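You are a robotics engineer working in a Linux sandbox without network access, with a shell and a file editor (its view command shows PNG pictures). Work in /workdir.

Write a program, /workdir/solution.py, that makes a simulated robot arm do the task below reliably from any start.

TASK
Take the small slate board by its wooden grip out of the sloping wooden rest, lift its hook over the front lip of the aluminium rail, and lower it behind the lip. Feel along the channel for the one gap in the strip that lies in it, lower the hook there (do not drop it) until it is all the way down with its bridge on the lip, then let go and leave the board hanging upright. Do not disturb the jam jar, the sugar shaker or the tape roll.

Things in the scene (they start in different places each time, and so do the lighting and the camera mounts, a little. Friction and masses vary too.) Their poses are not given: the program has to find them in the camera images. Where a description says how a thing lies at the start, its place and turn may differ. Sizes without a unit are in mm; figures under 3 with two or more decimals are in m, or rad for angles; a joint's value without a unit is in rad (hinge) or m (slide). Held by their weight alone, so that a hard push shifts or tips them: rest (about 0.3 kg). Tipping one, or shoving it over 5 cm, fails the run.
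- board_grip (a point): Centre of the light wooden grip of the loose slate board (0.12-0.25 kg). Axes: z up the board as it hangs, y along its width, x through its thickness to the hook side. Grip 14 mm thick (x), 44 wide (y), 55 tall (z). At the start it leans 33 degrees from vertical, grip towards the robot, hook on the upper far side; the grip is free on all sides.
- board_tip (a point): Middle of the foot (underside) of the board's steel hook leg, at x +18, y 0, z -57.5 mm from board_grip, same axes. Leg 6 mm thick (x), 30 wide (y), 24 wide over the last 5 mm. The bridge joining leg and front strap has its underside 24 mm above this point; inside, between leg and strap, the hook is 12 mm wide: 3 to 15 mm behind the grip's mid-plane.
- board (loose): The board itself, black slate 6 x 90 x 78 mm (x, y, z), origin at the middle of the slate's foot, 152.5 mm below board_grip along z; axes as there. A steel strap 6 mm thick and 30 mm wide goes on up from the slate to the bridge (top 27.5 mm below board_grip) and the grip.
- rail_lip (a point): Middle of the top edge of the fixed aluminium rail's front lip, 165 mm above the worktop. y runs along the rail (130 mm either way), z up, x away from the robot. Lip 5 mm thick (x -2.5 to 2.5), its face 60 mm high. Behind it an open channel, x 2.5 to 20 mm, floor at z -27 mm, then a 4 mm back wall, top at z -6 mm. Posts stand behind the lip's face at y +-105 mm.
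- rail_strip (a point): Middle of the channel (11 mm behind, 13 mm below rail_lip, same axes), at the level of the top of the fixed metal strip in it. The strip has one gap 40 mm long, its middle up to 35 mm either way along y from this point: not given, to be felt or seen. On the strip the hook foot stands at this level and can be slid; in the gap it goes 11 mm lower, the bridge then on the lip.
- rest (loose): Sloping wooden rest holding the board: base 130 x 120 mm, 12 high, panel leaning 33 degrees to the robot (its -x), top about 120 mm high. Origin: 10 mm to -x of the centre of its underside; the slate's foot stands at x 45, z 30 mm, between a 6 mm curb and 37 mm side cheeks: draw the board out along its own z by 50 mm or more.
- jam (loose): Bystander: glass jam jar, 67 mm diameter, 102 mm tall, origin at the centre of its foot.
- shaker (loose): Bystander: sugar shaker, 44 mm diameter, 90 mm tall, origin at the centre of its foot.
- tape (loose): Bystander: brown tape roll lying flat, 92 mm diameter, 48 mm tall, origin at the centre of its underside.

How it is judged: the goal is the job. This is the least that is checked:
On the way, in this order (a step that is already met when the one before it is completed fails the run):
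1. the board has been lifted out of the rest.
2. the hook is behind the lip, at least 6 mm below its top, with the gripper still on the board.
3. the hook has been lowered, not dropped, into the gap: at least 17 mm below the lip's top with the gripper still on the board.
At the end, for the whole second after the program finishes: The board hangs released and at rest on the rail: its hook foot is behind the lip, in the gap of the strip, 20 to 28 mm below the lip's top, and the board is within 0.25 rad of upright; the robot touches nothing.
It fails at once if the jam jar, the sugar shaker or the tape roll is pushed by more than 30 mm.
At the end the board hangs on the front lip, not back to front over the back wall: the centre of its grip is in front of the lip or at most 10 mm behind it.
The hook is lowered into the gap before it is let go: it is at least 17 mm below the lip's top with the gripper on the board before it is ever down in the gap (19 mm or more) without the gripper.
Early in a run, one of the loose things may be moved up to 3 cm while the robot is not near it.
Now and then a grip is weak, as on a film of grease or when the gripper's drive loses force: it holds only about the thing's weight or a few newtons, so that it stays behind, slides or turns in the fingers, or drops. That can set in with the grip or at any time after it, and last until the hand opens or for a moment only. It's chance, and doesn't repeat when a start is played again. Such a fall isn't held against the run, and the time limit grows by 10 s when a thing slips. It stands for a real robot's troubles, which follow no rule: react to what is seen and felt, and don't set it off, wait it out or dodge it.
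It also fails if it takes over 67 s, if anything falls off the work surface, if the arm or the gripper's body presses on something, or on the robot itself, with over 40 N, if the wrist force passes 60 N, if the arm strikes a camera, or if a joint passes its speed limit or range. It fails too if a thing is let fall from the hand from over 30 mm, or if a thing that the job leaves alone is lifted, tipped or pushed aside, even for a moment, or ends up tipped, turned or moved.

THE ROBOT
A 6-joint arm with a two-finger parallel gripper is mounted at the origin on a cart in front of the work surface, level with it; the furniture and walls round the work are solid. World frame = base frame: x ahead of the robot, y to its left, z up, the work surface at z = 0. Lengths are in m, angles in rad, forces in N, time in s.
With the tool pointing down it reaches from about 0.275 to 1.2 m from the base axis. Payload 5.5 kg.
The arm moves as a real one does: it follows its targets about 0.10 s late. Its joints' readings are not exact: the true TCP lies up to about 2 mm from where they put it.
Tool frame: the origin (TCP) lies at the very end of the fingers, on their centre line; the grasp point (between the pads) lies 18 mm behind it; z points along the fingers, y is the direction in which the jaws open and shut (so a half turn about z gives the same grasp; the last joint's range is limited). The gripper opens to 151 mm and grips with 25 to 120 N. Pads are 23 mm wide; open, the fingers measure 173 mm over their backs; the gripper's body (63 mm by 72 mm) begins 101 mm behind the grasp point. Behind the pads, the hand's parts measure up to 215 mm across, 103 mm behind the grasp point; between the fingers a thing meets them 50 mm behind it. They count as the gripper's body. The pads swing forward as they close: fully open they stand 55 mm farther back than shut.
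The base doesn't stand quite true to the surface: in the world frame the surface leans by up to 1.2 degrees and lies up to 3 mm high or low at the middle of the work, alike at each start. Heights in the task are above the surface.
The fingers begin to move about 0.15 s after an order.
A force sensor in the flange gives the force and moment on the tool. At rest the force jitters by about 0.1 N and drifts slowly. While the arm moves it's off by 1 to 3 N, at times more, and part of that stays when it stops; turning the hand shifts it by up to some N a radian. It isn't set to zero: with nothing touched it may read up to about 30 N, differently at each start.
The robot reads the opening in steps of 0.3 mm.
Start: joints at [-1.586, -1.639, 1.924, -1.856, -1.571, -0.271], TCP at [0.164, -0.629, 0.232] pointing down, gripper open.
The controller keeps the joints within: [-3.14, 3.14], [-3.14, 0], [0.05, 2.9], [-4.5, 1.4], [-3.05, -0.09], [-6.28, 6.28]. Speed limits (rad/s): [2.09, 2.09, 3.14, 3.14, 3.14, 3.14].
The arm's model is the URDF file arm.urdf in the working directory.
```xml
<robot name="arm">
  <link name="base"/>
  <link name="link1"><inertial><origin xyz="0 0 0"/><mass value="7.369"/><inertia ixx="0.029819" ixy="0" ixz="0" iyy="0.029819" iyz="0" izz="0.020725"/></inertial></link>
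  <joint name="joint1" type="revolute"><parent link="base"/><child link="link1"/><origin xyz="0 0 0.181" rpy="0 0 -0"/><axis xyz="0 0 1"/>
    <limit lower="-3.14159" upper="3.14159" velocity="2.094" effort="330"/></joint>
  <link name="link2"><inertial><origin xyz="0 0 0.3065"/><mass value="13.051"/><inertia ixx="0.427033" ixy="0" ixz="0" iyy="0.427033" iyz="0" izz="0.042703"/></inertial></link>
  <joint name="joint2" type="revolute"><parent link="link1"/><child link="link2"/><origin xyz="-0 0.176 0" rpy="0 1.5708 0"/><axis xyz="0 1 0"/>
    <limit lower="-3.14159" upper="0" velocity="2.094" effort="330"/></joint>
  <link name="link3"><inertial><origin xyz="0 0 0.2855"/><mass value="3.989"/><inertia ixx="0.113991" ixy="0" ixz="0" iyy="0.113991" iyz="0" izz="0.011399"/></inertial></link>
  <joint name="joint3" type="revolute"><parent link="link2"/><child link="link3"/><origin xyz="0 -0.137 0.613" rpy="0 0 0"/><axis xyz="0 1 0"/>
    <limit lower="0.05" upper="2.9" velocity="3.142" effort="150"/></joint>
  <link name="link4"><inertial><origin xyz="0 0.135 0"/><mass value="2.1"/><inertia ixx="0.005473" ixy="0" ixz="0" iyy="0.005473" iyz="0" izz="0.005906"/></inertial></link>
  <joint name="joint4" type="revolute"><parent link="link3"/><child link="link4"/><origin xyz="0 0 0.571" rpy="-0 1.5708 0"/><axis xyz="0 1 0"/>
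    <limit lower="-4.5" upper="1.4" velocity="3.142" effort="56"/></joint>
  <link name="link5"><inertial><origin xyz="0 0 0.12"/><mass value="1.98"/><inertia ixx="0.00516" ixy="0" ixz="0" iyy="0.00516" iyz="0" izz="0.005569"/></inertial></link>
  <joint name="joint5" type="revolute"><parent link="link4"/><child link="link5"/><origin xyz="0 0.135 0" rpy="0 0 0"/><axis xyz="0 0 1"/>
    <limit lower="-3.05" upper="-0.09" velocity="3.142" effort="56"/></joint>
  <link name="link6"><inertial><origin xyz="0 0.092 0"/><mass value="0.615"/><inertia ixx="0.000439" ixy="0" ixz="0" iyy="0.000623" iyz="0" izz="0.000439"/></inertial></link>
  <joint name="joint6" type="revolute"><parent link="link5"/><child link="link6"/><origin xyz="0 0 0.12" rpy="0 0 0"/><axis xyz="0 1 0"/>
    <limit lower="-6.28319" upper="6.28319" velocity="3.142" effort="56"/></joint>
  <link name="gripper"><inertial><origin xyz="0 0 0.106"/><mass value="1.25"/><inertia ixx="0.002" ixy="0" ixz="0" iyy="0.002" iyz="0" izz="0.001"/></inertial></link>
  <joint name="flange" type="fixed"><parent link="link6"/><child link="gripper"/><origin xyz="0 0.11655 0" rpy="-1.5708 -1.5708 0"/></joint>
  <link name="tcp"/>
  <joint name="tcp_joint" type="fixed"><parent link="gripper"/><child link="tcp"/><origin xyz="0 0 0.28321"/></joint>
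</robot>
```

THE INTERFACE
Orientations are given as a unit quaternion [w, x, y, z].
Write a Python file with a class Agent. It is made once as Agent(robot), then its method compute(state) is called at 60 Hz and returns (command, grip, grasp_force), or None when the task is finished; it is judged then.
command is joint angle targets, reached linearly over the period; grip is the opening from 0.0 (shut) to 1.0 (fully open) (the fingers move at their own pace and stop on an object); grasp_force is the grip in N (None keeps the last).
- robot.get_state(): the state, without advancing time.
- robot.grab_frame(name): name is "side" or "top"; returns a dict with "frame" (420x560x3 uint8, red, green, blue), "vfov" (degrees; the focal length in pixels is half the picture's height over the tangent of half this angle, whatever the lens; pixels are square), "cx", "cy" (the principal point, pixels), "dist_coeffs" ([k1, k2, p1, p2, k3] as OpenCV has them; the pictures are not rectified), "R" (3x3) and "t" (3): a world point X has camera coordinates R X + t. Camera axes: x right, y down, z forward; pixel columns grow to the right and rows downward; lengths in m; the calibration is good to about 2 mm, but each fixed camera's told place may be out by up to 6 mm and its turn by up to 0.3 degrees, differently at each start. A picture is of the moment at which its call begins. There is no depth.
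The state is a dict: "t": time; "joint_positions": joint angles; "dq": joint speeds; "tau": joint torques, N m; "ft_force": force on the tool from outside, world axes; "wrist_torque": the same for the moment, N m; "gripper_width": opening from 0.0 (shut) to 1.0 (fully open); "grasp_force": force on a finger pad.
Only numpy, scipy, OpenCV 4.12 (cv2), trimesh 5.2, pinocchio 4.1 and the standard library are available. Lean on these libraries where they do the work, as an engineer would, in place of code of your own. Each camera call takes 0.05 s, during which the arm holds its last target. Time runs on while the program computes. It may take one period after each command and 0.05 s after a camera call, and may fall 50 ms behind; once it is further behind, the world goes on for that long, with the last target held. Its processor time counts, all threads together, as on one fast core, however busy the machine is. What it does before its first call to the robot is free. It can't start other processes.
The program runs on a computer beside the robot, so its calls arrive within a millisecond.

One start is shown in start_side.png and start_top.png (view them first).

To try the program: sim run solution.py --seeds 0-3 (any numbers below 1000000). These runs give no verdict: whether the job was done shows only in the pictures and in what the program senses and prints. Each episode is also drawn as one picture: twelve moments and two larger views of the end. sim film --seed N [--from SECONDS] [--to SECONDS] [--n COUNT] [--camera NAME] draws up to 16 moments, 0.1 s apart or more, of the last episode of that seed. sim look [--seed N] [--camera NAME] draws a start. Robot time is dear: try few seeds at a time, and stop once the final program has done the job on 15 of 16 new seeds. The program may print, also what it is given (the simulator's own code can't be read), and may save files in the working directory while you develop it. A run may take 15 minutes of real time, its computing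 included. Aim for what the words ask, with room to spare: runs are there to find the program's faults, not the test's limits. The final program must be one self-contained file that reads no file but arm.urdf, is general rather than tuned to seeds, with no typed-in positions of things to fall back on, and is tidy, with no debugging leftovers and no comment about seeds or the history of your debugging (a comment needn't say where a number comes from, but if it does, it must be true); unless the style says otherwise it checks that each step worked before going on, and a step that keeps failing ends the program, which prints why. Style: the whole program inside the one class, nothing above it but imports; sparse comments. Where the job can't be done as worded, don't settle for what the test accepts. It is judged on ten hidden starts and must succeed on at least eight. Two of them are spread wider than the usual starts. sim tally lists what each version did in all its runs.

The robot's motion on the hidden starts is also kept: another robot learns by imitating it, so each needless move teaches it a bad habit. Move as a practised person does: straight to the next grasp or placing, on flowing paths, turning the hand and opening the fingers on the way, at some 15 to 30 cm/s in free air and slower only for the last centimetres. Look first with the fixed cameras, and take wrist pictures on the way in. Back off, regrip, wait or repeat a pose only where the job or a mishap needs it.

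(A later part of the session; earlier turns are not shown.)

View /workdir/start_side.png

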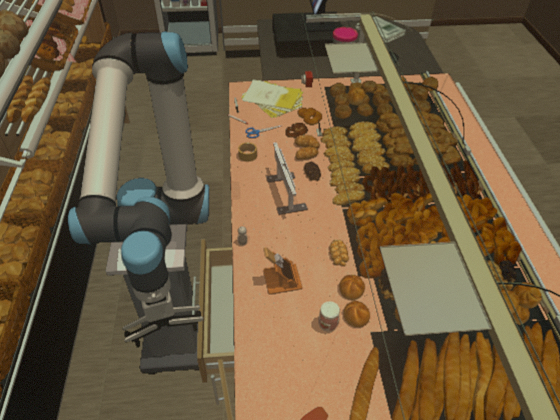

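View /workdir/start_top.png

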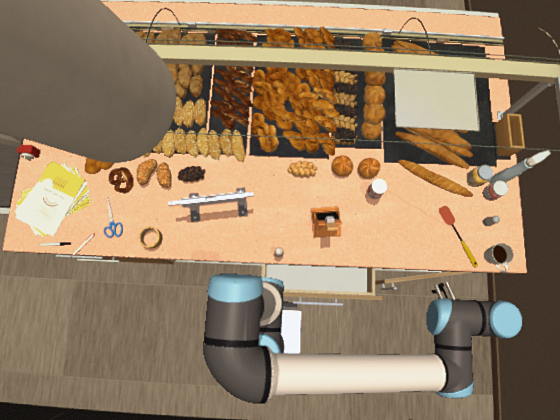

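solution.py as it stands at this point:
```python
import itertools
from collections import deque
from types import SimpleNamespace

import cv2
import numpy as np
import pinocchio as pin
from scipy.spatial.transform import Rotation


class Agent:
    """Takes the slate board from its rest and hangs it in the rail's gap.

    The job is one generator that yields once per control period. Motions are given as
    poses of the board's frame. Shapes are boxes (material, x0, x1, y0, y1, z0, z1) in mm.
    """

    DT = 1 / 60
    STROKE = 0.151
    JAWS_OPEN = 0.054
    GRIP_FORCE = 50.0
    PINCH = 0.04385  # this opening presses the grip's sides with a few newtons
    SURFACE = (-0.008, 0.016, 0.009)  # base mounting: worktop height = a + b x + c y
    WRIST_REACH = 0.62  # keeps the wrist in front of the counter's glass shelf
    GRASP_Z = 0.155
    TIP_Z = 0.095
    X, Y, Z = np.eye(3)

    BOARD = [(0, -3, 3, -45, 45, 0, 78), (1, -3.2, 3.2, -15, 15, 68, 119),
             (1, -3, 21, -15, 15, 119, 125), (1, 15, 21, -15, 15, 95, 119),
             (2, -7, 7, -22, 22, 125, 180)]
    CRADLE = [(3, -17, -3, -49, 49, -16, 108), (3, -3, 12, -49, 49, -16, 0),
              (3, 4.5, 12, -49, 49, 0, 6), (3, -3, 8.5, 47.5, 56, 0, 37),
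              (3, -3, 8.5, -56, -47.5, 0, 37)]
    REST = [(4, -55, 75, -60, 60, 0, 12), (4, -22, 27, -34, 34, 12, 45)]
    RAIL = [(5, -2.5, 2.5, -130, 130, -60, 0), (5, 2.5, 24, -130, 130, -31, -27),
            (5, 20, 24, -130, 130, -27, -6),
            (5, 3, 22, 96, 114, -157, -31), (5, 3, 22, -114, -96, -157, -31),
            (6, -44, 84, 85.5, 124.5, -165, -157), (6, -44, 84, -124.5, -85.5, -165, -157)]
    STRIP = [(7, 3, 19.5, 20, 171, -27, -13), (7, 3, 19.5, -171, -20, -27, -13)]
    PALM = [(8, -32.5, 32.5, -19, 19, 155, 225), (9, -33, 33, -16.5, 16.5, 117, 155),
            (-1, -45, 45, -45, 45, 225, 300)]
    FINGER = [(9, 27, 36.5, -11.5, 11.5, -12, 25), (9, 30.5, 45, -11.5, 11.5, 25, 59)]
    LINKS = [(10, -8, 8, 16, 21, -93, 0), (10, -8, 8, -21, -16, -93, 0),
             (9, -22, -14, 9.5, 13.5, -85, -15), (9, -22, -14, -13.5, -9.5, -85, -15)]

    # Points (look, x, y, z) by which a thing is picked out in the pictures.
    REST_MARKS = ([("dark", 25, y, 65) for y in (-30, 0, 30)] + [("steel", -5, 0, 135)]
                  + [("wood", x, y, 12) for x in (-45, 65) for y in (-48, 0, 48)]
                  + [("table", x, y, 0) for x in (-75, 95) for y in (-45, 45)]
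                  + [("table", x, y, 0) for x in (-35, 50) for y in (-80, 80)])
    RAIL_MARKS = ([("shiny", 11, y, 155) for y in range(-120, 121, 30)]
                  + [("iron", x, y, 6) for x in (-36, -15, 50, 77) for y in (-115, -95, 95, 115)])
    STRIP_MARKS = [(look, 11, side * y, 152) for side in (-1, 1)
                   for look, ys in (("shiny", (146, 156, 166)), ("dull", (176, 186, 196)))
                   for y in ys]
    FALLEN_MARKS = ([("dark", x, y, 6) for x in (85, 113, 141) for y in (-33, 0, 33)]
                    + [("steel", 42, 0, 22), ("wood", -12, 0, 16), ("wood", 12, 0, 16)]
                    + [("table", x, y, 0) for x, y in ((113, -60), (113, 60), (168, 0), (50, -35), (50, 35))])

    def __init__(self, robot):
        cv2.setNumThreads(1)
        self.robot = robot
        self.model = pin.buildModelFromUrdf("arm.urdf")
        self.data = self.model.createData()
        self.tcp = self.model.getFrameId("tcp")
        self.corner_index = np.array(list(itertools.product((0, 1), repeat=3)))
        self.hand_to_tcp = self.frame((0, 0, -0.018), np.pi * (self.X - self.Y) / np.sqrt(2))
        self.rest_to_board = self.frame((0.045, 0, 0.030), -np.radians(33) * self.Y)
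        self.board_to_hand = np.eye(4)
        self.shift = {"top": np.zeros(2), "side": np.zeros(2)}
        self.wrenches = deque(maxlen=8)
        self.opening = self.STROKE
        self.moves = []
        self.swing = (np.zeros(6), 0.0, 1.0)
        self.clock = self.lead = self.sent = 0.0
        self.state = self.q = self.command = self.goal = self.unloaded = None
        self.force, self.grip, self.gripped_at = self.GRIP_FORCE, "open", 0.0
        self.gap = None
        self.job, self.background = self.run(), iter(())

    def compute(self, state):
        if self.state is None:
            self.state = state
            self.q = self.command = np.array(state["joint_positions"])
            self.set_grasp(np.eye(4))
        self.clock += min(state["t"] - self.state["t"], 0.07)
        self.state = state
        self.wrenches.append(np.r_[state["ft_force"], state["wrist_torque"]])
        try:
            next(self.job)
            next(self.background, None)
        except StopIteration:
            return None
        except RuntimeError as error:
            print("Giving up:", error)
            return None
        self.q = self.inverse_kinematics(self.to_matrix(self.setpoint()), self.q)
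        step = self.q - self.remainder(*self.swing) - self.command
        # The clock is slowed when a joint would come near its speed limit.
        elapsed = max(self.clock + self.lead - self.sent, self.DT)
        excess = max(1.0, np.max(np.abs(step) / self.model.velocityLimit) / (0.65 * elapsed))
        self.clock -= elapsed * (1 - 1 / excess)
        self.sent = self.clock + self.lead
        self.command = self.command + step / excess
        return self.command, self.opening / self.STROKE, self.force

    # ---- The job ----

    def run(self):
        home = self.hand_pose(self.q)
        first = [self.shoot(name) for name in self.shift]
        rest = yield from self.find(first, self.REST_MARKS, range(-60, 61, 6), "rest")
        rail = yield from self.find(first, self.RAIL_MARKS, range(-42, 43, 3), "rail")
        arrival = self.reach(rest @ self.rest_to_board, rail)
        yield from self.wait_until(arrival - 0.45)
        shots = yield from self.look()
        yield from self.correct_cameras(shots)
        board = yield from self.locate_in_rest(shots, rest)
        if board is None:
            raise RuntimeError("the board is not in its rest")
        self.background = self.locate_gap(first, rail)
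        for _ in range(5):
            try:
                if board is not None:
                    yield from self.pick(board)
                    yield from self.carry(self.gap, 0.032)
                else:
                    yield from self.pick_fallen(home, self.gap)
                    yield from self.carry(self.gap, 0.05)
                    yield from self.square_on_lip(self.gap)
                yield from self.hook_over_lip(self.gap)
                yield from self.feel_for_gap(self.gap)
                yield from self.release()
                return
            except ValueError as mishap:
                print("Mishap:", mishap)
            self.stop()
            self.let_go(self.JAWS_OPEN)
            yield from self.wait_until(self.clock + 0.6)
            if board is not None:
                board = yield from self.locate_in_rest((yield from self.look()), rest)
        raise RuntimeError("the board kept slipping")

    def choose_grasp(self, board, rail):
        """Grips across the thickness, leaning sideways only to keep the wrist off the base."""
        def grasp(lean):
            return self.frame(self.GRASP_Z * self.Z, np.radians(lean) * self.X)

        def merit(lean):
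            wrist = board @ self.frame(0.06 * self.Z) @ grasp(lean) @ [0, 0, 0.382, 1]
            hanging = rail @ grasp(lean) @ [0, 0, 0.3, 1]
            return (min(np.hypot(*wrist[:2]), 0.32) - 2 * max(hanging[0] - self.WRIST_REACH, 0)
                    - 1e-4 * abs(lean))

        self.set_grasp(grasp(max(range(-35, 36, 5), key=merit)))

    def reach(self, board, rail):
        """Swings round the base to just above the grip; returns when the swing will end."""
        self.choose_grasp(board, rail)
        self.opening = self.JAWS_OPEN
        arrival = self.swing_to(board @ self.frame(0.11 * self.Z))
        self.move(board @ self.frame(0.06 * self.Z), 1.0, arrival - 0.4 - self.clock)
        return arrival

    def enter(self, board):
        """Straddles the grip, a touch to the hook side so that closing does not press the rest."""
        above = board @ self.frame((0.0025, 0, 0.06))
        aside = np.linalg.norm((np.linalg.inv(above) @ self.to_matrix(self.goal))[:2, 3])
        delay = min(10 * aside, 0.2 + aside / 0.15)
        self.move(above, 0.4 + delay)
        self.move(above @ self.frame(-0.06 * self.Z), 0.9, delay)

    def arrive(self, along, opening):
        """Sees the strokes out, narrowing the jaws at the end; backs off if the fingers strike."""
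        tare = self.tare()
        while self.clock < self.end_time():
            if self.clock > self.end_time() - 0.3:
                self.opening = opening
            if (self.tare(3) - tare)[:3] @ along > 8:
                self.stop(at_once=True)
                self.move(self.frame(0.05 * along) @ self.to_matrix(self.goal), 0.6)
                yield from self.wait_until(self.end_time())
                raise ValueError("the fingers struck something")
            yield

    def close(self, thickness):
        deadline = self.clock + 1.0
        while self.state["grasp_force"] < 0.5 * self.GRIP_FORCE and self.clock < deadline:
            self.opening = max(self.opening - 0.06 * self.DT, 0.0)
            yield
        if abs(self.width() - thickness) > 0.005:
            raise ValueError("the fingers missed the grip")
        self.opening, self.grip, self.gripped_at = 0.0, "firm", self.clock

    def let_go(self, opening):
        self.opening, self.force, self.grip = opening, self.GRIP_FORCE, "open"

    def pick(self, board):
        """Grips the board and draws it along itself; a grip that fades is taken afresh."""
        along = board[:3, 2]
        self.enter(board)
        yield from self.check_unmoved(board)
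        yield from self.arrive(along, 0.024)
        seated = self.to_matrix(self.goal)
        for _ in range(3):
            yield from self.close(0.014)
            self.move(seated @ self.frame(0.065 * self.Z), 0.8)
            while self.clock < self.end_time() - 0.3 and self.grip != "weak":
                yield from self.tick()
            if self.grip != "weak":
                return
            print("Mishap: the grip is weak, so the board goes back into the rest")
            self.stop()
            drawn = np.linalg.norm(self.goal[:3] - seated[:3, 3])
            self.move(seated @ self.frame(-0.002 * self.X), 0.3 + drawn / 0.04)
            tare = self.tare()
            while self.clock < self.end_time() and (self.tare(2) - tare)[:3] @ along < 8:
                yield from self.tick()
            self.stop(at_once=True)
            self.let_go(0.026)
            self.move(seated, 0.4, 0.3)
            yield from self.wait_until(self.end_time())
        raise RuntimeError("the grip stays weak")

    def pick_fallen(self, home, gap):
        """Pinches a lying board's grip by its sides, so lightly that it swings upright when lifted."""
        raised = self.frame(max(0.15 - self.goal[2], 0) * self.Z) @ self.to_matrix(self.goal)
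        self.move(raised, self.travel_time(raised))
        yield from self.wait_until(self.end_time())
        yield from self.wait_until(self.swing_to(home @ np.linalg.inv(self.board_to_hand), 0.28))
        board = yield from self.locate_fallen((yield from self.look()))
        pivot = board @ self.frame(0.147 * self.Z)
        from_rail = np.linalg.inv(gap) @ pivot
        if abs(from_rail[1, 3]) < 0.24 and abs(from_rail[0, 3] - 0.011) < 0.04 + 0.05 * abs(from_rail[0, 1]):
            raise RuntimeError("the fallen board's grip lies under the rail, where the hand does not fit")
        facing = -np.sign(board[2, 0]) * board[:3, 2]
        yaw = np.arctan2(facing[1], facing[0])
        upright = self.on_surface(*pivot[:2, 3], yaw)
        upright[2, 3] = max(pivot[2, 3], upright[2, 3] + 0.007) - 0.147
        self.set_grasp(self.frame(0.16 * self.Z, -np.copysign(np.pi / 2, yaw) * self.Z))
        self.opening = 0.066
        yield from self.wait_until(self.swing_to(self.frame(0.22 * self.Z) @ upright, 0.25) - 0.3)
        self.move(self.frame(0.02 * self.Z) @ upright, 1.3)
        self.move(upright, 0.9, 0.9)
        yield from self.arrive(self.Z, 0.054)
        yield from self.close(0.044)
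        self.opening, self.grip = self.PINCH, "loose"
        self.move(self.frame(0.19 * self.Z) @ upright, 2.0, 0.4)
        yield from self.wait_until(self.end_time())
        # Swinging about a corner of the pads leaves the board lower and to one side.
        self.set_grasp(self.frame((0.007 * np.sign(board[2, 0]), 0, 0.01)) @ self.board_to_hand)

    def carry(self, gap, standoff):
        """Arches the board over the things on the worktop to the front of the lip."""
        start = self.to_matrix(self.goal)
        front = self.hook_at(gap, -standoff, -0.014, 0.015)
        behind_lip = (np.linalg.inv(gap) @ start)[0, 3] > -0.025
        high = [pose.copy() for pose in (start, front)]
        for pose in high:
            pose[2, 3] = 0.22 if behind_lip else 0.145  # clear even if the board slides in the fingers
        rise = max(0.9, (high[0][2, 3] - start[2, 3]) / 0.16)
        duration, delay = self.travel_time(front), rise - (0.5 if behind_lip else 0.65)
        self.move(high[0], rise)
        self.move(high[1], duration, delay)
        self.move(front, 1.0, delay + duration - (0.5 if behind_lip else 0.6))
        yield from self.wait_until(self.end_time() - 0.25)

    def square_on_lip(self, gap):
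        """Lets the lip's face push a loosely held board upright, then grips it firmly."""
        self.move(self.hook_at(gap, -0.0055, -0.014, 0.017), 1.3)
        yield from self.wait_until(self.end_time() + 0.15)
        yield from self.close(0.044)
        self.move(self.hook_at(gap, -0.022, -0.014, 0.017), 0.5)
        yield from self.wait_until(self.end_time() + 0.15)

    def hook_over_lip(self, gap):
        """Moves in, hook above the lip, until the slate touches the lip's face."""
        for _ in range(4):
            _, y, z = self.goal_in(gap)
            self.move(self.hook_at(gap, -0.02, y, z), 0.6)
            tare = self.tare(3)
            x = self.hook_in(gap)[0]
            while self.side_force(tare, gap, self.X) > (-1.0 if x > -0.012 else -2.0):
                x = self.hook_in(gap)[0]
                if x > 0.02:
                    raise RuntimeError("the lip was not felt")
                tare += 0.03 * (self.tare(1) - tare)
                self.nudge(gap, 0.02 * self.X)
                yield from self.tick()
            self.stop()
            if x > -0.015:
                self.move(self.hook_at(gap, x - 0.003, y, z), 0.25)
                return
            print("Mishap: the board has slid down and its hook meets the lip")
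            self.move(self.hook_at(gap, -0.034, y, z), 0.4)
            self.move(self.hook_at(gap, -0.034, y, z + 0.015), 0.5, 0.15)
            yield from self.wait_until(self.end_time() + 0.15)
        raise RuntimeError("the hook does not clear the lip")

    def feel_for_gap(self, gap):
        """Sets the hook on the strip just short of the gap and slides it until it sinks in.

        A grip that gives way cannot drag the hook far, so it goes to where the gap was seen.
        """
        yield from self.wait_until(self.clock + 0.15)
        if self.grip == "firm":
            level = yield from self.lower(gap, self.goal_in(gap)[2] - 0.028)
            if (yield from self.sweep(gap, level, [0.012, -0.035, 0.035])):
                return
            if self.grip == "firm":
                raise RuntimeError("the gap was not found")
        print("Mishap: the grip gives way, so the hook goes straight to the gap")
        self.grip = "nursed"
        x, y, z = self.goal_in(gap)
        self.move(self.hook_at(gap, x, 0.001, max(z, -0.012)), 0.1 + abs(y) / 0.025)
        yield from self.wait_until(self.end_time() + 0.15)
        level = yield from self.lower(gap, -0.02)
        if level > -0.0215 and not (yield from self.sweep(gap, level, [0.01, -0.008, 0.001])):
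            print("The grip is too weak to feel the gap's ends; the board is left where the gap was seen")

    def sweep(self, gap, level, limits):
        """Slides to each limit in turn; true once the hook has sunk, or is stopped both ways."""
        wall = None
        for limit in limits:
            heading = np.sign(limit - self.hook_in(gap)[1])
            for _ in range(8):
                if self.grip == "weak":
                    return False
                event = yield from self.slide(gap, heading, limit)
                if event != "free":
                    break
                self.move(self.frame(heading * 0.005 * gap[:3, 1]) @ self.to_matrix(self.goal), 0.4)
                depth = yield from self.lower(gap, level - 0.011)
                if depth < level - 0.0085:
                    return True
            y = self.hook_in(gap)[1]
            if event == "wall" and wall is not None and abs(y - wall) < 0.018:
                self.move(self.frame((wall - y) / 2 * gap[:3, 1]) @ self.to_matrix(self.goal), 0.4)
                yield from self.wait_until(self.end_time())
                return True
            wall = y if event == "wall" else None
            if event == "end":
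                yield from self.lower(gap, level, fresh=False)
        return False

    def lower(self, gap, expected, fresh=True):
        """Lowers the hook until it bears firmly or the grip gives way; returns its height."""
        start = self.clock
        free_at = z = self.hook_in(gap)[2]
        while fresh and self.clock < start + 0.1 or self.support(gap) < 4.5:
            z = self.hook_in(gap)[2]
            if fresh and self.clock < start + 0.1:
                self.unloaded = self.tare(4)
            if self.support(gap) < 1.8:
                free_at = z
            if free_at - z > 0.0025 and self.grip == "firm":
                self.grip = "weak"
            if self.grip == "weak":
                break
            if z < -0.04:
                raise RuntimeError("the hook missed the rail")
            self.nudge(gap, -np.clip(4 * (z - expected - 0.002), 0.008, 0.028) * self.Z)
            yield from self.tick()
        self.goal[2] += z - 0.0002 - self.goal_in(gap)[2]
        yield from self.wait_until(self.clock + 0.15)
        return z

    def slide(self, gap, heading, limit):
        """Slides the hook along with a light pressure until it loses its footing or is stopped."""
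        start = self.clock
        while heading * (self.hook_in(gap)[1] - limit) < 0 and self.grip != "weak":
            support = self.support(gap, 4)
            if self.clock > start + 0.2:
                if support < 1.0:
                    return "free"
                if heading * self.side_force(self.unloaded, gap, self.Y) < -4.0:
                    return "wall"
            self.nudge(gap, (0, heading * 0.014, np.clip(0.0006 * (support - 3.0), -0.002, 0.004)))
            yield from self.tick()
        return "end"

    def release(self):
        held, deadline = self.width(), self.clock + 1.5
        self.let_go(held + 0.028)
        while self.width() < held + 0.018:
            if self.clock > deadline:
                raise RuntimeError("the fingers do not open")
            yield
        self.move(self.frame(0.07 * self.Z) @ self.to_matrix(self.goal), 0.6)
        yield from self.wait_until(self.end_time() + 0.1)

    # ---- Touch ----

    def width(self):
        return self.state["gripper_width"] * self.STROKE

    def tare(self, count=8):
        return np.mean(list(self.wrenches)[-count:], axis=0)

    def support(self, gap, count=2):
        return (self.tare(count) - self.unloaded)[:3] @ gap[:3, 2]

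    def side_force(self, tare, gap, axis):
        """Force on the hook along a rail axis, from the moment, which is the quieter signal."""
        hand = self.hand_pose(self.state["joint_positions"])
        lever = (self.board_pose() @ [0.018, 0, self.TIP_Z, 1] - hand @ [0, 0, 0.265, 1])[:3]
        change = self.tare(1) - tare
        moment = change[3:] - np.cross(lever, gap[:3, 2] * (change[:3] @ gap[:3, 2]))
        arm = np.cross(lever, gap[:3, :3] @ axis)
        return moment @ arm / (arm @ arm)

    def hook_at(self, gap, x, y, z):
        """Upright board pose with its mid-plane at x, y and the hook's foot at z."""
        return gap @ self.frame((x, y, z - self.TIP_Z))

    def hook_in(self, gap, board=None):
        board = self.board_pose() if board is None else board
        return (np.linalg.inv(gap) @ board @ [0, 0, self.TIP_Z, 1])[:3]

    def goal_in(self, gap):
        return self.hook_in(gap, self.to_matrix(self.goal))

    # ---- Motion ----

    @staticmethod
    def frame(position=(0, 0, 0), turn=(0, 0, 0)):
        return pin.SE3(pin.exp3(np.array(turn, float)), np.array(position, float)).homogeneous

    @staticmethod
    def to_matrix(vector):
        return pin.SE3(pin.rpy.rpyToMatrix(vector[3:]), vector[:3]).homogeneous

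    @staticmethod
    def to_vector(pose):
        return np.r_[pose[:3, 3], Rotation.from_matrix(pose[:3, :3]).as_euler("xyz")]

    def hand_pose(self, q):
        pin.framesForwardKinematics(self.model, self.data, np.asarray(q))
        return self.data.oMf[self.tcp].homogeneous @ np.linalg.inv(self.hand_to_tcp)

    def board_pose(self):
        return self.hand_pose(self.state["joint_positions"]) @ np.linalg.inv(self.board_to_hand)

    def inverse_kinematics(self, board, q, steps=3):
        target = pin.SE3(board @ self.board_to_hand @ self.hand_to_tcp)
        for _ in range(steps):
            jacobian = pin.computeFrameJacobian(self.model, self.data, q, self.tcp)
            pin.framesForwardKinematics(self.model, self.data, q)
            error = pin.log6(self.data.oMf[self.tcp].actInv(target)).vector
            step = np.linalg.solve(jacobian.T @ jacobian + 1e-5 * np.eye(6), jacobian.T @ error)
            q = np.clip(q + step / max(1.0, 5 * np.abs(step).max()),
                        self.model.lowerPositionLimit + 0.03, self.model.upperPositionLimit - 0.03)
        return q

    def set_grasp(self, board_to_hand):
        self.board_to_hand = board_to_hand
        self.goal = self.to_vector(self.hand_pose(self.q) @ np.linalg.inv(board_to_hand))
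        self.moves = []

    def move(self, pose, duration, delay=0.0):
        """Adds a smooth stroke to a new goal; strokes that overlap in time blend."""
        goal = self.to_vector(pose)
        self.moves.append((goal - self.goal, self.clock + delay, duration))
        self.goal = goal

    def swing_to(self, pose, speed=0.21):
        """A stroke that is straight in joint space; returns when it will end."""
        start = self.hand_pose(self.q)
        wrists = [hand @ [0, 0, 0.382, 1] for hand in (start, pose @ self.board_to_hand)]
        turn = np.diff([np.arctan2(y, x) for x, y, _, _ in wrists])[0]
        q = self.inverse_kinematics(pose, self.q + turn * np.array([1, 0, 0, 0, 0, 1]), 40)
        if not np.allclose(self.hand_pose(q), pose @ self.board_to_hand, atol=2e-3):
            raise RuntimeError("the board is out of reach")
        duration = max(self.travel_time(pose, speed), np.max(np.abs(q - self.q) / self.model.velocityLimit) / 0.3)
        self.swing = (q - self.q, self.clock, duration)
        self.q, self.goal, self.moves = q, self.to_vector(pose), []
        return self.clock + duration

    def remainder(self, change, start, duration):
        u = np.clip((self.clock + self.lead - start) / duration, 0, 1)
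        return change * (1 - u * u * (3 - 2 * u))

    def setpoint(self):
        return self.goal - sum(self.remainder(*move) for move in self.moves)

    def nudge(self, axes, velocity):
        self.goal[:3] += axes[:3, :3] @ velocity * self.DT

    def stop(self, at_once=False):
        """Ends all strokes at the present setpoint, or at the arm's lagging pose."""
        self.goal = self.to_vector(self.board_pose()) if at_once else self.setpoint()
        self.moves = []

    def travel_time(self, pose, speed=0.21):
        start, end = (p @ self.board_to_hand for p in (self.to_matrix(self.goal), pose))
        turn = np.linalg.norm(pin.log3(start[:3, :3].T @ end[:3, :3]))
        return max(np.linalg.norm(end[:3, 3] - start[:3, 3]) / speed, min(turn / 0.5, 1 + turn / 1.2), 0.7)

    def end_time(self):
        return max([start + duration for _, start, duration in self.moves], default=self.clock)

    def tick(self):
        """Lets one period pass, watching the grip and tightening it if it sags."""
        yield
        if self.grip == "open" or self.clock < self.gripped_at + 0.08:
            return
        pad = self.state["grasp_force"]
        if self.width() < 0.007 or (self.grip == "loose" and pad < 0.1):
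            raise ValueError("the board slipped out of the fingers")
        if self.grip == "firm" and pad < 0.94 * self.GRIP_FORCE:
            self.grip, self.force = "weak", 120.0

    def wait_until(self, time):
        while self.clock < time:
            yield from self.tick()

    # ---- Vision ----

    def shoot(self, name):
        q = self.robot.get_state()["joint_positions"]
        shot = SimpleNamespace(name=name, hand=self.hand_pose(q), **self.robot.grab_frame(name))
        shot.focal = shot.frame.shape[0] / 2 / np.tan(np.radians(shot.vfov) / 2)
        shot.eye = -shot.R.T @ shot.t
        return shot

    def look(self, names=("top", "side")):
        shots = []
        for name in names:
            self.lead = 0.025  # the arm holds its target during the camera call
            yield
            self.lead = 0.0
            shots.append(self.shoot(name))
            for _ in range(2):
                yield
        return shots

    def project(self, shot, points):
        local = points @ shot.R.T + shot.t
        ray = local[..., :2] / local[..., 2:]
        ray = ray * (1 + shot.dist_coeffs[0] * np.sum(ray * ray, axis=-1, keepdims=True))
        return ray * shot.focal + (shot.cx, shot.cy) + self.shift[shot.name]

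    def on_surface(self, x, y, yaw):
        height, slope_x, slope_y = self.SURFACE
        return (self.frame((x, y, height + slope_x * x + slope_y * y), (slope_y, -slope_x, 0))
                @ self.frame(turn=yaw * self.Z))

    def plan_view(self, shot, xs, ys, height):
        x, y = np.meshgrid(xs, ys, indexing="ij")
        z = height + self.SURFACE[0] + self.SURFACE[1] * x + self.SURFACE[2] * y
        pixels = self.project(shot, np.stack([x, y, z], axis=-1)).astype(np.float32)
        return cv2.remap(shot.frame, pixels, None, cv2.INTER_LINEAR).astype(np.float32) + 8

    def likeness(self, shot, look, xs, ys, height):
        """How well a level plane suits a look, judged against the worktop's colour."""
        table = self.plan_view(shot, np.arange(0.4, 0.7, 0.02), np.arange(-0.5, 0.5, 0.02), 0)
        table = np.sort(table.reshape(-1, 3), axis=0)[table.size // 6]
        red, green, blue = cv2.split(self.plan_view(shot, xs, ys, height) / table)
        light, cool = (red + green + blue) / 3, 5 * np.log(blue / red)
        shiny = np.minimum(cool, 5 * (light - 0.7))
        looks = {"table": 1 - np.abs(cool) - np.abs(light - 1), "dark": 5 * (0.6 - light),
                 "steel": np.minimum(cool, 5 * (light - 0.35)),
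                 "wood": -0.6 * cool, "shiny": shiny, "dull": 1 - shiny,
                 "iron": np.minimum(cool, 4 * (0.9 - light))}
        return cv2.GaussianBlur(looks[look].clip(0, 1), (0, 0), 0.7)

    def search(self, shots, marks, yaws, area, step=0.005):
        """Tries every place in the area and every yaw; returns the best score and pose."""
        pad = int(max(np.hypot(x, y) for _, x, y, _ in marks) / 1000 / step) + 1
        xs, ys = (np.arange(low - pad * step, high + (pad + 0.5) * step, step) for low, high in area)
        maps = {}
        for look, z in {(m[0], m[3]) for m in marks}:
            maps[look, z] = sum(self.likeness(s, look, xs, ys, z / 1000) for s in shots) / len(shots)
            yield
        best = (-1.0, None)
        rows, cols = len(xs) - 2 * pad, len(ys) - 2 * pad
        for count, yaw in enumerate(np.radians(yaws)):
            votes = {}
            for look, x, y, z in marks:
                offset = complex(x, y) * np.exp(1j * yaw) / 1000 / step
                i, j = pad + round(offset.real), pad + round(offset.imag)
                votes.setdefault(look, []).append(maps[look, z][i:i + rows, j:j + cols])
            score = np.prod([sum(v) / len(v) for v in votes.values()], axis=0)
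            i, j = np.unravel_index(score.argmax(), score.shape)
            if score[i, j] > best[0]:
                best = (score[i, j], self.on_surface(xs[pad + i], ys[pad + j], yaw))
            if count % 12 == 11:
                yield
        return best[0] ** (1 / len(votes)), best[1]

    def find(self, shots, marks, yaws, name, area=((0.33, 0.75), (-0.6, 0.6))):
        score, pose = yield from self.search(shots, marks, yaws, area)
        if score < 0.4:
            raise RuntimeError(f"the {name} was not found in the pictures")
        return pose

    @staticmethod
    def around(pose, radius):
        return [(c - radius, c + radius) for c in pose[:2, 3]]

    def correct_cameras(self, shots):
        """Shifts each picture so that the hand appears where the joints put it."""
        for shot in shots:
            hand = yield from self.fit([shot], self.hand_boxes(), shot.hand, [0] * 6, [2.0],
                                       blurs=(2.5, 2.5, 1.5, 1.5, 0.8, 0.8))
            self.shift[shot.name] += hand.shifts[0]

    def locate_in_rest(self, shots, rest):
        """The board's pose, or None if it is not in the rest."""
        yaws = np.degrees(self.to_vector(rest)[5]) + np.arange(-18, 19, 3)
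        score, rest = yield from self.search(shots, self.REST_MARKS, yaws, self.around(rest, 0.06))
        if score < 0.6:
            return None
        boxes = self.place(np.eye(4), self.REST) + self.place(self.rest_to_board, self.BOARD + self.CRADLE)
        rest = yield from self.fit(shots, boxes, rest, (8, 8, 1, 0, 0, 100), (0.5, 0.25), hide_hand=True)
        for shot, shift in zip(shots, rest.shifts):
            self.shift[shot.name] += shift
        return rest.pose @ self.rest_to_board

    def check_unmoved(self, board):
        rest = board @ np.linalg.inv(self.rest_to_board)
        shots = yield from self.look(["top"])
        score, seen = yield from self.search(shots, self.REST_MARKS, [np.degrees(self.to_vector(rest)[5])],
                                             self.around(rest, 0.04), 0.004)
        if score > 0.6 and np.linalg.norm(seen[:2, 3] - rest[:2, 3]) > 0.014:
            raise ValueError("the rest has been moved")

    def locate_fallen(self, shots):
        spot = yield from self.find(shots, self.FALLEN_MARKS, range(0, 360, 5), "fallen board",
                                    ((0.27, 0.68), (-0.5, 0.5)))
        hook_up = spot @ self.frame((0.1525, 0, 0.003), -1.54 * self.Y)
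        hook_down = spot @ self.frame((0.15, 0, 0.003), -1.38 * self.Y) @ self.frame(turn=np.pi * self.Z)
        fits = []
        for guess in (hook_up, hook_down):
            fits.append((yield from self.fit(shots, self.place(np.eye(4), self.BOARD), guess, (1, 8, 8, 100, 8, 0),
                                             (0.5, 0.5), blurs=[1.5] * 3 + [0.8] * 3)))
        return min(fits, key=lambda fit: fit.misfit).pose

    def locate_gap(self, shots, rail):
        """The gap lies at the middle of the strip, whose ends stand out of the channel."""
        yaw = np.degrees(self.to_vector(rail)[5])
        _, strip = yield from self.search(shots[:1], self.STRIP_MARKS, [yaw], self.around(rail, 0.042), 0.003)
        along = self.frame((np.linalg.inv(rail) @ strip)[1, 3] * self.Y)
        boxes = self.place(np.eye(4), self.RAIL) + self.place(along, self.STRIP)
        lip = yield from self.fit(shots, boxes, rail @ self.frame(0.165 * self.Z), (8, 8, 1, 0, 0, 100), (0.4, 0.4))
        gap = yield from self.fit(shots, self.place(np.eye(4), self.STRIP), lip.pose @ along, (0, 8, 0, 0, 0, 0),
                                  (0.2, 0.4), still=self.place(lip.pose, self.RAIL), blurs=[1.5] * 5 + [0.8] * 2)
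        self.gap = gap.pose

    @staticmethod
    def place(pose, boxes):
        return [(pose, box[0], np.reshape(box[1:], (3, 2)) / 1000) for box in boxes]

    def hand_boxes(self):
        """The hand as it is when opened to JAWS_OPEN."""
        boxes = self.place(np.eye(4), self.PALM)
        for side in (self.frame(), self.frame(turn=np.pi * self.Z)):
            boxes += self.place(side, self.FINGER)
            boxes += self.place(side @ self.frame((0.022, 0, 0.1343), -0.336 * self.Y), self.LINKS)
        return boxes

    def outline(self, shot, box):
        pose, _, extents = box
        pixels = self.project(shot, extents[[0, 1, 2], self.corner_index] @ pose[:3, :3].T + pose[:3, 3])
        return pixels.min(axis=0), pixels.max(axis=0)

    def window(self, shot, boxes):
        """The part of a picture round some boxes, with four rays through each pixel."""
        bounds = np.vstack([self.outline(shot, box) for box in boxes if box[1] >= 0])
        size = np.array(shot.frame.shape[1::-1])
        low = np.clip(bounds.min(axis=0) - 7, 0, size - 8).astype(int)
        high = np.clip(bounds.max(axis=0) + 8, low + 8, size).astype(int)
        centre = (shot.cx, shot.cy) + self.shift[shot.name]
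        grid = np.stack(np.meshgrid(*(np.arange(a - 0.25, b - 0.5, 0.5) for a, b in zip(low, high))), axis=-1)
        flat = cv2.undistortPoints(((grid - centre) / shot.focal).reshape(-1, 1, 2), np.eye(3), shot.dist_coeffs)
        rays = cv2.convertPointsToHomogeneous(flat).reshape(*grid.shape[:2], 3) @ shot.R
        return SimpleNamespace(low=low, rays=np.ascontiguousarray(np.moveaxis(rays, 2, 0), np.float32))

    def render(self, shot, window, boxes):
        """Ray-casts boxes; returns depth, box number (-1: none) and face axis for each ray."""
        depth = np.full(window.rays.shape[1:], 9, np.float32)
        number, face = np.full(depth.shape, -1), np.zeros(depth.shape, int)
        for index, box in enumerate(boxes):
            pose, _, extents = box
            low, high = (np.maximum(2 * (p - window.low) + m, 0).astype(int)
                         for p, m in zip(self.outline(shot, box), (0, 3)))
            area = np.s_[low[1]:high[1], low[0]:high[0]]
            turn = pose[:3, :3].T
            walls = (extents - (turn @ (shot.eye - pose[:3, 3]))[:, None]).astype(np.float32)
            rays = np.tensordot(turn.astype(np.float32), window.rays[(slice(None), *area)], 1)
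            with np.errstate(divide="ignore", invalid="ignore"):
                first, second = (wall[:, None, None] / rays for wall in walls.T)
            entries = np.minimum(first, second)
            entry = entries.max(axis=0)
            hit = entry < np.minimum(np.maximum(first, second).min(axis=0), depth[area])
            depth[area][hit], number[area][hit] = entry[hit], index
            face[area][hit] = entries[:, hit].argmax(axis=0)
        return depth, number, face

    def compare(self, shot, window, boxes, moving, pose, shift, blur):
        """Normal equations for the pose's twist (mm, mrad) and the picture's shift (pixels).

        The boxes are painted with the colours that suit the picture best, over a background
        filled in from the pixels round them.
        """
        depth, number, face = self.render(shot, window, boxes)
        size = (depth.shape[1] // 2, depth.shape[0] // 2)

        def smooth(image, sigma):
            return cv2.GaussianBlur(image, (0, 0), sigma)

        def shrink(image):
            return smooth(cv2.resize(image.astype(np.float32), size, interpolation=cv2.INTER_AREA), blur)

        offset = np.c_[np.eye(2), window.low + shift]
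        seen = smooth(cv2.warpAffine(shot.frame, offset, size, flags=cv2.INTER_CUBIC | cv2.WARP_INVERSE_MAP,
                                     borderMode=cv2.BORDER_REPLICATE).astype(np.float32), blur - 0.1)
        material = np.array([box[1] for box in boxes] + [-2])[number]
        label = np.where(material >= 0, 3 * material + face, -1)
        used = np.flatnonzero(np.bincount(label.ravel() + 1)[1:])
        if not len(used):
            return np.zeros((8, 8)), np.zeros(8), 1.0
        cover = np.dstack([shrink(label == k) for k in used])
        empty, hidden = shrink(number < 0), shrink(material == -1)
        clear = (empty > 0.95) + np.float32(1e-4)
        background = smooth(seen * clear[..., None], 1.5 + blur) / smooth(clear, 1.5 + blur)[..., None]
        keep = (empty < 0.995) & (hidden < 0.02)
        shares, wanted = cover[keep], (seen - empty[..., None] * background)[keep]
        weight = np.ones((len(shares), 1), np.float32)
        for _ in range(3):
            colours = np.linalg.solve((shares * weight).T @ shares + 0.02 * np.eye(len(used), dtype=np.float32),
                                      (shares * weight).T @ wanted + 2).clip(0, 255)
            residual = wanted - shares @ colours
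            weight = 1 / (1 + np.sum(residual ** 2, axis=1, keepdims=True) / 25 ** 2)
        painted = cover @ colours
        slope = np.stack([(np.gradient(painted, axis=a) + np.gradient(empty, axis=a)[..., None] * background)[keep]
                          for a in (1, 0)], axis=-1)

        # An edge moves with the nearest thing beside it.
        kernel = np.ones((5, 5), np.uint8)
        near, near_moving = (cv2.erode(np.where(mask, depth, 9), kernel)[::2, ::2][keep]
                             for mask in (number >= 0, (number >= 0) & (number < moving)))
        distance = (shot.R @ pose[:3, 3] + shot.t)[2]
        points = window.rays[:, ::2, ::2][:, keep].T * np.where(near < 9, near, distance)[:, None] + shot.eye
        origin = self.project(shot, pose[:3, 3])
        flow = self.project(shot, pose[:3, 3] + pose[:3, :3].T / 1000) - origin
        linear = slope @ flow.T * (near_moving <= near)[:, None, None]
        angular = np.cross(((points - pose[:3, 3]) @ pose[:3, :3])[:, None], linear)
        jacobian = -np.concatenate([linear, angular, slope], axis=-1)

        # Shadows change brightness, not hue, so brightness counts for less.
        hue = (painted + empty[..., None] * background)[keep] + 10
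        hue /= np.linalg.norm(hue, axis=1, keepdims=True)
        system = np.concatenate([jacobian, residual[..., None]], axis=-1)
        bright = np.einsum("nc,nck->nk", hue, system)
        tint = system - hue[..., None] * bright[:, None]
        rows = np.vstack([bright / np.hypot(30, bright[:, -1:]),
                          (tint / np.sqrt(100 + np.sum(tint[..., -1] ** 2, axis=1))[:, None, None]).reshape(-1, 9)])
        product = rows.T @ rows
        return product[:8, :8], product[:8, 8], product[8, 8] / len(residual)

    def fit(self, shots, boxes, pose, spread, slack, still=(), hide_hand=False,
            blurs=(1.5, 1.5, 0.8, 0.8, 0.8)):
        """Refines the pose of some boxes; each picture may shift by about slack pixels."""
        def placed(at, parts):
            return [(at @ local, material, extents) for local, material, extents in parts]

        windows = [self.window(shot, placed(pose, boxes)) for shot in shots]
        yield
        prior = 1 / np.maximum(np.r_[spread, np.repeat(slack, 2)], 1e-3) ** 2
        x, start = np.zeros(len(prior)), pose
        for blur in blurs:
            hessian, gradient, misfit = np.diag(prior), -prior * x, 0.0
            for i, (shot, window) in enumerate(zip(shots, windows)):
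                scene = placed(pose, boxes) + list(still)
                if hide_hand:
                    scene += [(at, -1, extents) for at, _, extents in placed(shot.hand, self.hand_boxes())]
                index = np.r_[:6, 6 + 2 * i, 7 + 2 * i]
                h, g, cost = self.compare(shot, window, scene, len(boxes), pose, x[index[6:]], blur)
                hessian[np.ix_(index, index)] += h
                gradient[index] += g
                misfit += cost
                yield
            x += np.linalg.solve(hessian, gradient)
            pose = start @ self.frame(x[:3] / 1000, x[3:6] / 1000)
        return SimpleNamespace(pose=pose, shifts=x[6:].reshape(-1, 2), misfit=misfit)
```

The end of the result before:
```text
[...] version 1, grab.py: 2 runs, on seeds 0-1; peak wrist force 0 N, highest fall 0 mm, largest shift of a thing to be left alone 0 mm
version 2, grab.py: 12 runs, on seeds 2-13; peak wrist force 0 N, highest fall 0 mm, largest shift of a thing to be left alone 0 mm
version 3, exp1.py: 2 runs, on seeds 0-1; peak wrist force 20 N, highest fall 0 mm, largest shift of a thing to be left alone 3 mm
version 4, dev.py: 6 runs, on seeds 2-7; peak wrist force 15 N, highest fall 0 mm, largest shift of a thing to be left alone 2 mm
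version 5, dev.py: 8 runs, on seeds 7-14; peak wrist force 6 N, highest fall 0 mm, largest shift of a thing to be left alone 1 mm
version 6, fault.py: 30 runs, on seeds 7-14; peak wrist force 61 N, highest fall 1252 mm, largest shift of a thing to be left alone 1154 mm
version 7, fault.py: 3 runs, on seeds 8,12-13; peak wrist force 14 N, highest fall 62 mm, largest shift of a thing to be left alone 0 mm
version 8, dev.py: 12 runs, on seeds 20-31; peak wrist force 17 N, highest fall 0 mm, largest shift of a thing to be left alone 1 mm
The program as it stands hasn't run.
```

```bash
cd /workdir && cp solution.py sol_before_tidy.py && python - <<'P'
s=open('solution.py').read()
def rep(a,b):
    global s
    assert s.count(a)==1,(s.count(a),a)
    s=s.replace(a,b)
rep('''    poses of the board's frame. Shapes are boxes (material, x0, x1, y0, y1, z0, z1) in mm.
    """''','''    poses of the board's frame. A ValueError is a mishap to recover from; a RuntimeError
    ends the program. The grip is open, firm, weak (giving way), nursed (weak, but carried
    on with) or loose (a light pinch).
    """''')
rep('''    GRASP_Z = 0.155
    TIP_Z = 0.095
    X, Y, Z = np.eye(3)

''','''    GRASP_Z = 0.155
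    TIP_Z = 0.095
    WRIST = (0, 0, 0.382, 1)  # in the hand's frame, whose origin is the grasp point
    SENSOR = (0, 0, 0.265, 1)
    X, Y, Z = np.eye(3)

    # Boxes (material, x0, x1, y0, y1, z0, z1) in mm; material -1 only hides what is behind it.
''')
rep("grasp(lean) @ [0, 0, 0.382, 1]","grasp(lean) @ self.WRIST")
rep("[hand @ [0, 0, 0.382, 1] for","[hand @ self.WRIST for")
rep("hand @ [0, 0, 0.265, 1])","hand @ self.SENSOR)")
rep('''                    + [("table", x, y, 0) for x, y in ((113, -60), (113, 60), (168, 0), (50, -35), (50, 35))])''',
'''                    + [("table", x, y, 0)
                       for x, y in ((113, -60), (113, 60), (168, 0), (50, -35), (50, 35))])''')
rep('''                    yield from self.pick(board)
                    yield from self.carry(self.gap, 0.032)
                else:
                    yield from self.pick_fallen(home, self.gap)
''','''                    yield from self.pick(board)
                    yield from self.finish_looking()
                    yield from self.carry(self.gap, 0.032)
                else:
                    yield from self.finish_looking()
                    yield from self.pick_fallen(home, self.gap)
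''')
rep('''                yield from self.release()
                return
''','''                yield from self.release()
                print("The board hangs in the gap")
                return
''')
rep('''raise RuntimeError("the board kept slipping")
''','''raise RuntimeError("five attempts ended in mishaps")

    def finish_looking(self):
        while self.gap is None:
            yield from self.tick()
''')
rep('''        from_rail = np.linalg.inv(gap) @ pivot
        if abs(from_rail[1, 3]) < 0.24 and abs(from_rail[0, 3] - 0.011) < 0.04 + 0.05 * abs(from_rail[0, 1]):
            raise RuntimeError("the fallen board's grip lies under the rail, where the hand does not fit")
''','''        local = np.linalg.inv(gap) @ pivot
        if abs(local[1, 3]) < 0.24 and abs(local[0, 3] - 0.011) < 0.04 + 0.05 * abs(local[0, 1]):
            raise RuntimeError("the fallen board's grip is under the rail, out of the hand's reach")
''')
a=s.index('    def feel_for_gap');b=s.index('    def sweep')
s=s[:a]+'''    def feel_for_gap(self, gap):
        """Sets the hook on the strip just short of the gap and slides it until it sinks in."""
        yield from self.wait_until(self.clock + 0.15)
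        level = self.goal_in(gap)[2] - 0.028
        for _ in range(3):
            if self.grip == "firm":
                level = yield from self.lower(gap, level)
                if (yield from self.sweep(gap, level, [0.012, -0.035, 0.035])):
                    return
                if self.grip == "firm":
                    raise RuntimeError("the gap was not found")
            print("Mishap: the grip is too weak to drag the hook, so it goes where the gap was seen")
            self.grip = "nursed"
            x, y, z = self.goal_in(gap)
            self.move(self.hook_at(gap, x, 0.001, max(z, -0.012)), 0.1 + abs(y) / 0.025)
            yield from self.wait_until(self.end_time() + 0.15)
            level = yield from self.lower(gap, -0.02)
            if level < -0.0215 or (yield from self.sweep(gap, level, [0.01, -0.008, 0.001])):
                return
            print("Mishap: the gap was not felt, so the board is gripped afresh on the rail")
            held = self.width()
            self.let_go(held + 0.01)
            yield from self.wait_until(self.clock + 0.5)
            yield from self.close(held)
            yield from self.wait_until(self.clock + 0.2)
        raise RuntimeError("the grip stays weak")

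'''+s[b:]
rep('''        start = self.clock
        free_at = z = self.hook_in(gap)[2]
        while fresh and self.clock < start + 0.1 or self.support(gap) < 4.5:
            z = self.hook_in(gap)[2]
            if fresh and self.clock < start + 0.1:
''','''        tare_until = self.clock + (0.1 if fresh else 0.0)
        free_at = z = self.hook_in(gap)[2]
        while self.clock < tare_until or self.support(gap) < 4.5:
            z = self.hook_in(gap)[2]
            if self.clock < tare_until:
''')
rep('''        self.move(self.frame(0.07 * self.Z) @ self.to_matrix(self.goal), 0.6)
        yield from self.wait_until(self.end_time() + 0.1)''','''        self.move(self.frame(0.08 * self.Z) @ self.to_matrix(self.goal), 0.75)
        yield from self.wait_until(self.end_time() + 0.15)''')
rep('''        duration = max(self.travel_time(pose, speed), np.max(np.abs(q - self.q) / self.model.velocityLimit) / 0.3)
''','''        joint_time = np.max(np.abs(q - self.q) / (0.3 * self.model.velocityLimit))
        duration = max(self.travel_time(pose, speed), joint_time)
''')
rep('''        return max(np.linalg.norm(end[:3, 3] - start[:3, 3]) / speed, min(turn / 0.5, 1 + turn / 1.2), 0.7)
''','''        distance = np.linalg.norm(end[:3, 3] - start[:3, 3])
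        return max(distance / speed, min(turn / 0.5, 1 + turn / 1.2), 0.7)
''')
rep('''        boxes = self.place(np.eye(4), self.REST) + self.place(self.rest_to_board, self.BOARD + self.CRADLE)
        rest = yield from self.fit(shots, boxes, rest, (8, 8, 1, 0, 0, 100), (0.5, 0.25), hide_hand=True)
''','''        boxes = self.place(self.REST) + self.place(self.BOARD + self.CRADLE, self.rest_to_board)
        rest = yield from self.fit(shots, boxes, rest, self.STANDING, (0.5, 0.25), hide_hand=True)
''')
rep('''        score, seen = yield from self.search(shots, self.REST_MARKS, [np.degrees(self.to_vector(rest)[5])],
                                             self.around(rest, 0.04), 0.004)
''','''        score, seen = yield from self.search(shots, self.REST_MARKS, [self.heading(rest)],
                                             self.around(rest, 0.04), 0.004)
''')
rep("yaws = np.degrees(self.to_vector(rest)[5]) + np.arange","yaws = self.heading(rest) + np.arange")
rep('''        for guess in (hook_up, hook_down):
            fits.append((yield from self.fit(shots, self.place(np.eye(4), self.BOARD), guess, (1, 8, 8, 100, 8, 0),
                                             (0.5, 0.5), blurs=[1.5] * 3 + [0.8] * 3)))
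''','''        for guess in (hook_up, hook_down):
            fits.append((yield from self.fit(shots, self.place(self.BOARD), guess, self.LYING,
                                             (0.5, 0.5), blurs=[1.5] * 3 + [0.8] * 3)))
''')
a=s.index('        yaw = np.degrees(self.to_vector(rail)[5])');b=s.index('    def hand_boxes')
s=s[:a]+'''        _, strip = yield from self.search(shots[:1], self.STRIP_MARKS, [self.heading(rail)],
                                          self.around(rail, 0.042), 0.003)
        along = self.frame((np.linalg.inv(rail) @ strip)[1, 3] * self.Y)
        lip = yield from self.fit(shots, self.place(self.RAIL) + self.place(self.STRIP, along),
                                  rail @ self.frame(0.165 * self.Z), self.STANDING, (0.4, 0.4))
        gap = yield from self.fit(shots, self.place(self.STRIP), lip.pose @ along, self.SLIDING,
                                  (0.2, 0.4), still=self.place(self.RAIL, lip.pose),
                                  blurs=[1.5] * 5 + [0.8] * 2)
        self.gap = gap.pose

    @staticmethod
    def place(boxes, pose=np.eye(4)):
        return [(pose, box[0], np.reshape(box[1:], (3, 2)) / 1000) for box in boxes]

'''+s[b:]
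rep("self.place(np.eye(4), self.PALM)","self.place(self.PALM)")
rep("self.place(side, self.FINGER)","self.place(self.FINGER, side)")
rep("self.place(side @ self.frame((0.022, 0, 0.1343), -0.336 * self.Y), self.LINKS)","self.place(self.LINKS, side @ self.frame((0.022, 0, 0.1343), -0.336 * self.Y))")
rep('''    @staticmethod
    def around(pose, radius):''','''    def heading(self, pose):
        return np.degrees(self.to_vector(pose)[5])

    @staticmethod
    def around(pose, radius):''')
rep('''    def __init__(self, robot):''','''    # How far a fit may move a thing along and about its own axes, in mm and mrad.
    STANDING = (8, 8, 1, 0, 0, 100)
    LYING = (1, 8, 8, 100, 8, 0)
    SLIDING = (0, 8, 0, 0, 0, 0)

    def __init__(self, robot):''')
rep('''        pixels = self.project(shot, extents[[0, 1, 2], self.corner_index] @ pose[:3, :3].T + pose[:3, 3])
''','''        corners = extents[[0, 1, 2], self.corner_index]
        pixels = self.project(shot, corners @ pose[:3, :3].T + pose[:3, 3])
''')
rep('''        grid = np.stack(np.meshgrid(*(np.arange(a - 0.25, b - 0.5, 0.5) for a, b in zip(low, high))), axis=-1)
        flat = cv2.undistortPoints(((grid - centre) / shot.focal).reshape(-1, 1, 2), np.eye(3), shot.dist_coeffs)
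''','''        ticks = (np.arange(a - 0.25, b - 0.5, 0.5) for a, b in zip(low, high))
        grid = (np.stack(np.meshgrid(*ticks), axis=-1) - centre) / shot.focal
        flat = cv2.undistortPoints(grid.reshape(-1, 1, 2), np.eye(3), shot.dist_coeffs)
''')
rep('''        offset = np.c_[np.eye(2), window.low + shift]
        seen = smooth(cv2.warpAffine(shot.frame, offset, size, flags=cv2.INTER_CUBIC | cv2.WARP_INVERSE_MAP,
                                     borderMode=cv2.BORDER_REPLICATE).astype(np.float32), blur - 0.1)
''','''        crop = cv2.warpAffine(shot.frame, np.c_[np.eye(2), window.low + shift], size,
                              flags=cv2.INTER_CUBIC | cv2.WARP_INVERSE_MAP,
                              borderMode=cv2.BORDER_REPLICATE)
        seen = smooth(crop.astype(np.float32), blur - 0.1)
''')
rep('''            return smooth(cv2.resize(image.astype(np.float32), size, interpolation=cv2.INTER_AREA), blur)
''','''            small = cv2.resize(image.astype(np.float32), size, interpolation=cv2.INTER_AREA)
            return smooth(small, blur)
''')
rep('''        background = smooth(seen * clear[..., None], 1.5 + blur) / smooth(clear, 1.5 + blur)[..., None]
''','''        background = smooth(seen * clear[..., None], 1.5 + blur)
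        background /= smooth(clear, 1.5 + blur)[..., None]
''')
rep('''        for _ in range(3):
            colours = np.linalg.solve((shares * weight).T @ shares + 0.02 * np.eye(len(used), dtype=np.float32),
                                      (shares * weight).T @ wanted + 2).clip(0, 255)
''','''        ridge = 0.02 * np.eye(len(used), dtype=np.float32)
        for _ in range(3):
            weighted = (shares * weight).T
            colours = np.linalg.solve(weighted @ shares + ridge, weighted @ wanted + 2).clip(0, 255)
''')
rep('''        slope = np.stack([(np.gradient(painted, axis=a) + np.gradient(empty, axis=a)[..., None] * background)[keep]
                          for a in (1, 0)], axis=-1)
''','''        slope = np.stack([(np.gradient(painted, axis=a)
                           + np.gradient(empty, axis=a)[..., None] * background)[keep]
                          for a in (1, 0)], axis=-1)
''')
rep('''        distance = (shot.R @ pose[:3, 3] + shot.t)[2]
        points = window.rays[:, ::2, ::2][:, keep].T * np.where(near < 9, near, distance)[:, None] + shot.eye
''','''        distance = np.where(near < 9, near, (shot.R @ pose[:3, 3] + shot.t)[2])
        points = window.rays[:, ::2, ::2][:, keep].T * distance[:, None] + shot.eye
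''')
rep('''        rows = np.vstack([bright / np.hypot(30, bright[:, -1:]),
                          (tint / np.sqrt(100 + np.sum(tint[..., -1] ** 2, axis=1))[:, None, None]).reshape(-1, 9)])
''','''        tint /= np.sqrt(100 + np.sum(tint[..., -1] ** 2, axis=1))[:, None, None]
        rows = np.vstack([bright / np.hypot(30, bright[:, -1:]), tint.reshape(-1, 9)])
''')
rep('''                    scene += [(at, -1, extents) for at, _, extents in placed(shot.hand, self.hand_boxes())]
''','''                    scene += [(shot.hand @ at, -1, extents) for at, _, extents in self.hand_boxes()]
''')
open('solution.py','w').write(s)
P
awk 'length>102{print FILENAME": "FNR": "length}' solution.py; python -c "import solution"; python -m pyflakes solution.py 2>/dev/null; grep -n "heading" solution.py
```

```text
solution.py: 245: 103
solution.py: 279: 103
solution.py: 662: 105
solution.py: 710: 103
350:            heading = np.sign(limit - self.hook_in(gap)[1])
354:                event = yield from self.slide(gap, heading, limit)
357:                self.move(self.frame(heading * 0.005 * gap[:3, 1]) @ self.to_matrix(self.goal), 0.4)
393:    def slide(self, gap, heading, limit):
396:        while heading * (self.hook_in(gap)[1] - limit) < 0 and self.grip != "weak":
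401:                if heading * self.side_force(self.unloaded, gap, self.Y) < -4.0:
403:            self.nudge(gap, (0, heading * 0.014, np.clip(0.0006 * (support - 3.0), -0.002, 0.004)))
624:    def heading(self, pose):
640:        yaws = self.heading(rest) + np.arange(-18, 19, 3)
653:        score, seen = yield from self.search(shots, self.REST_MARKS, [self.heading(rest)],
671:        _, strip = yield from self.search(shots[:1], self.STRIP_MARKS, [self.heading(rail)],
```

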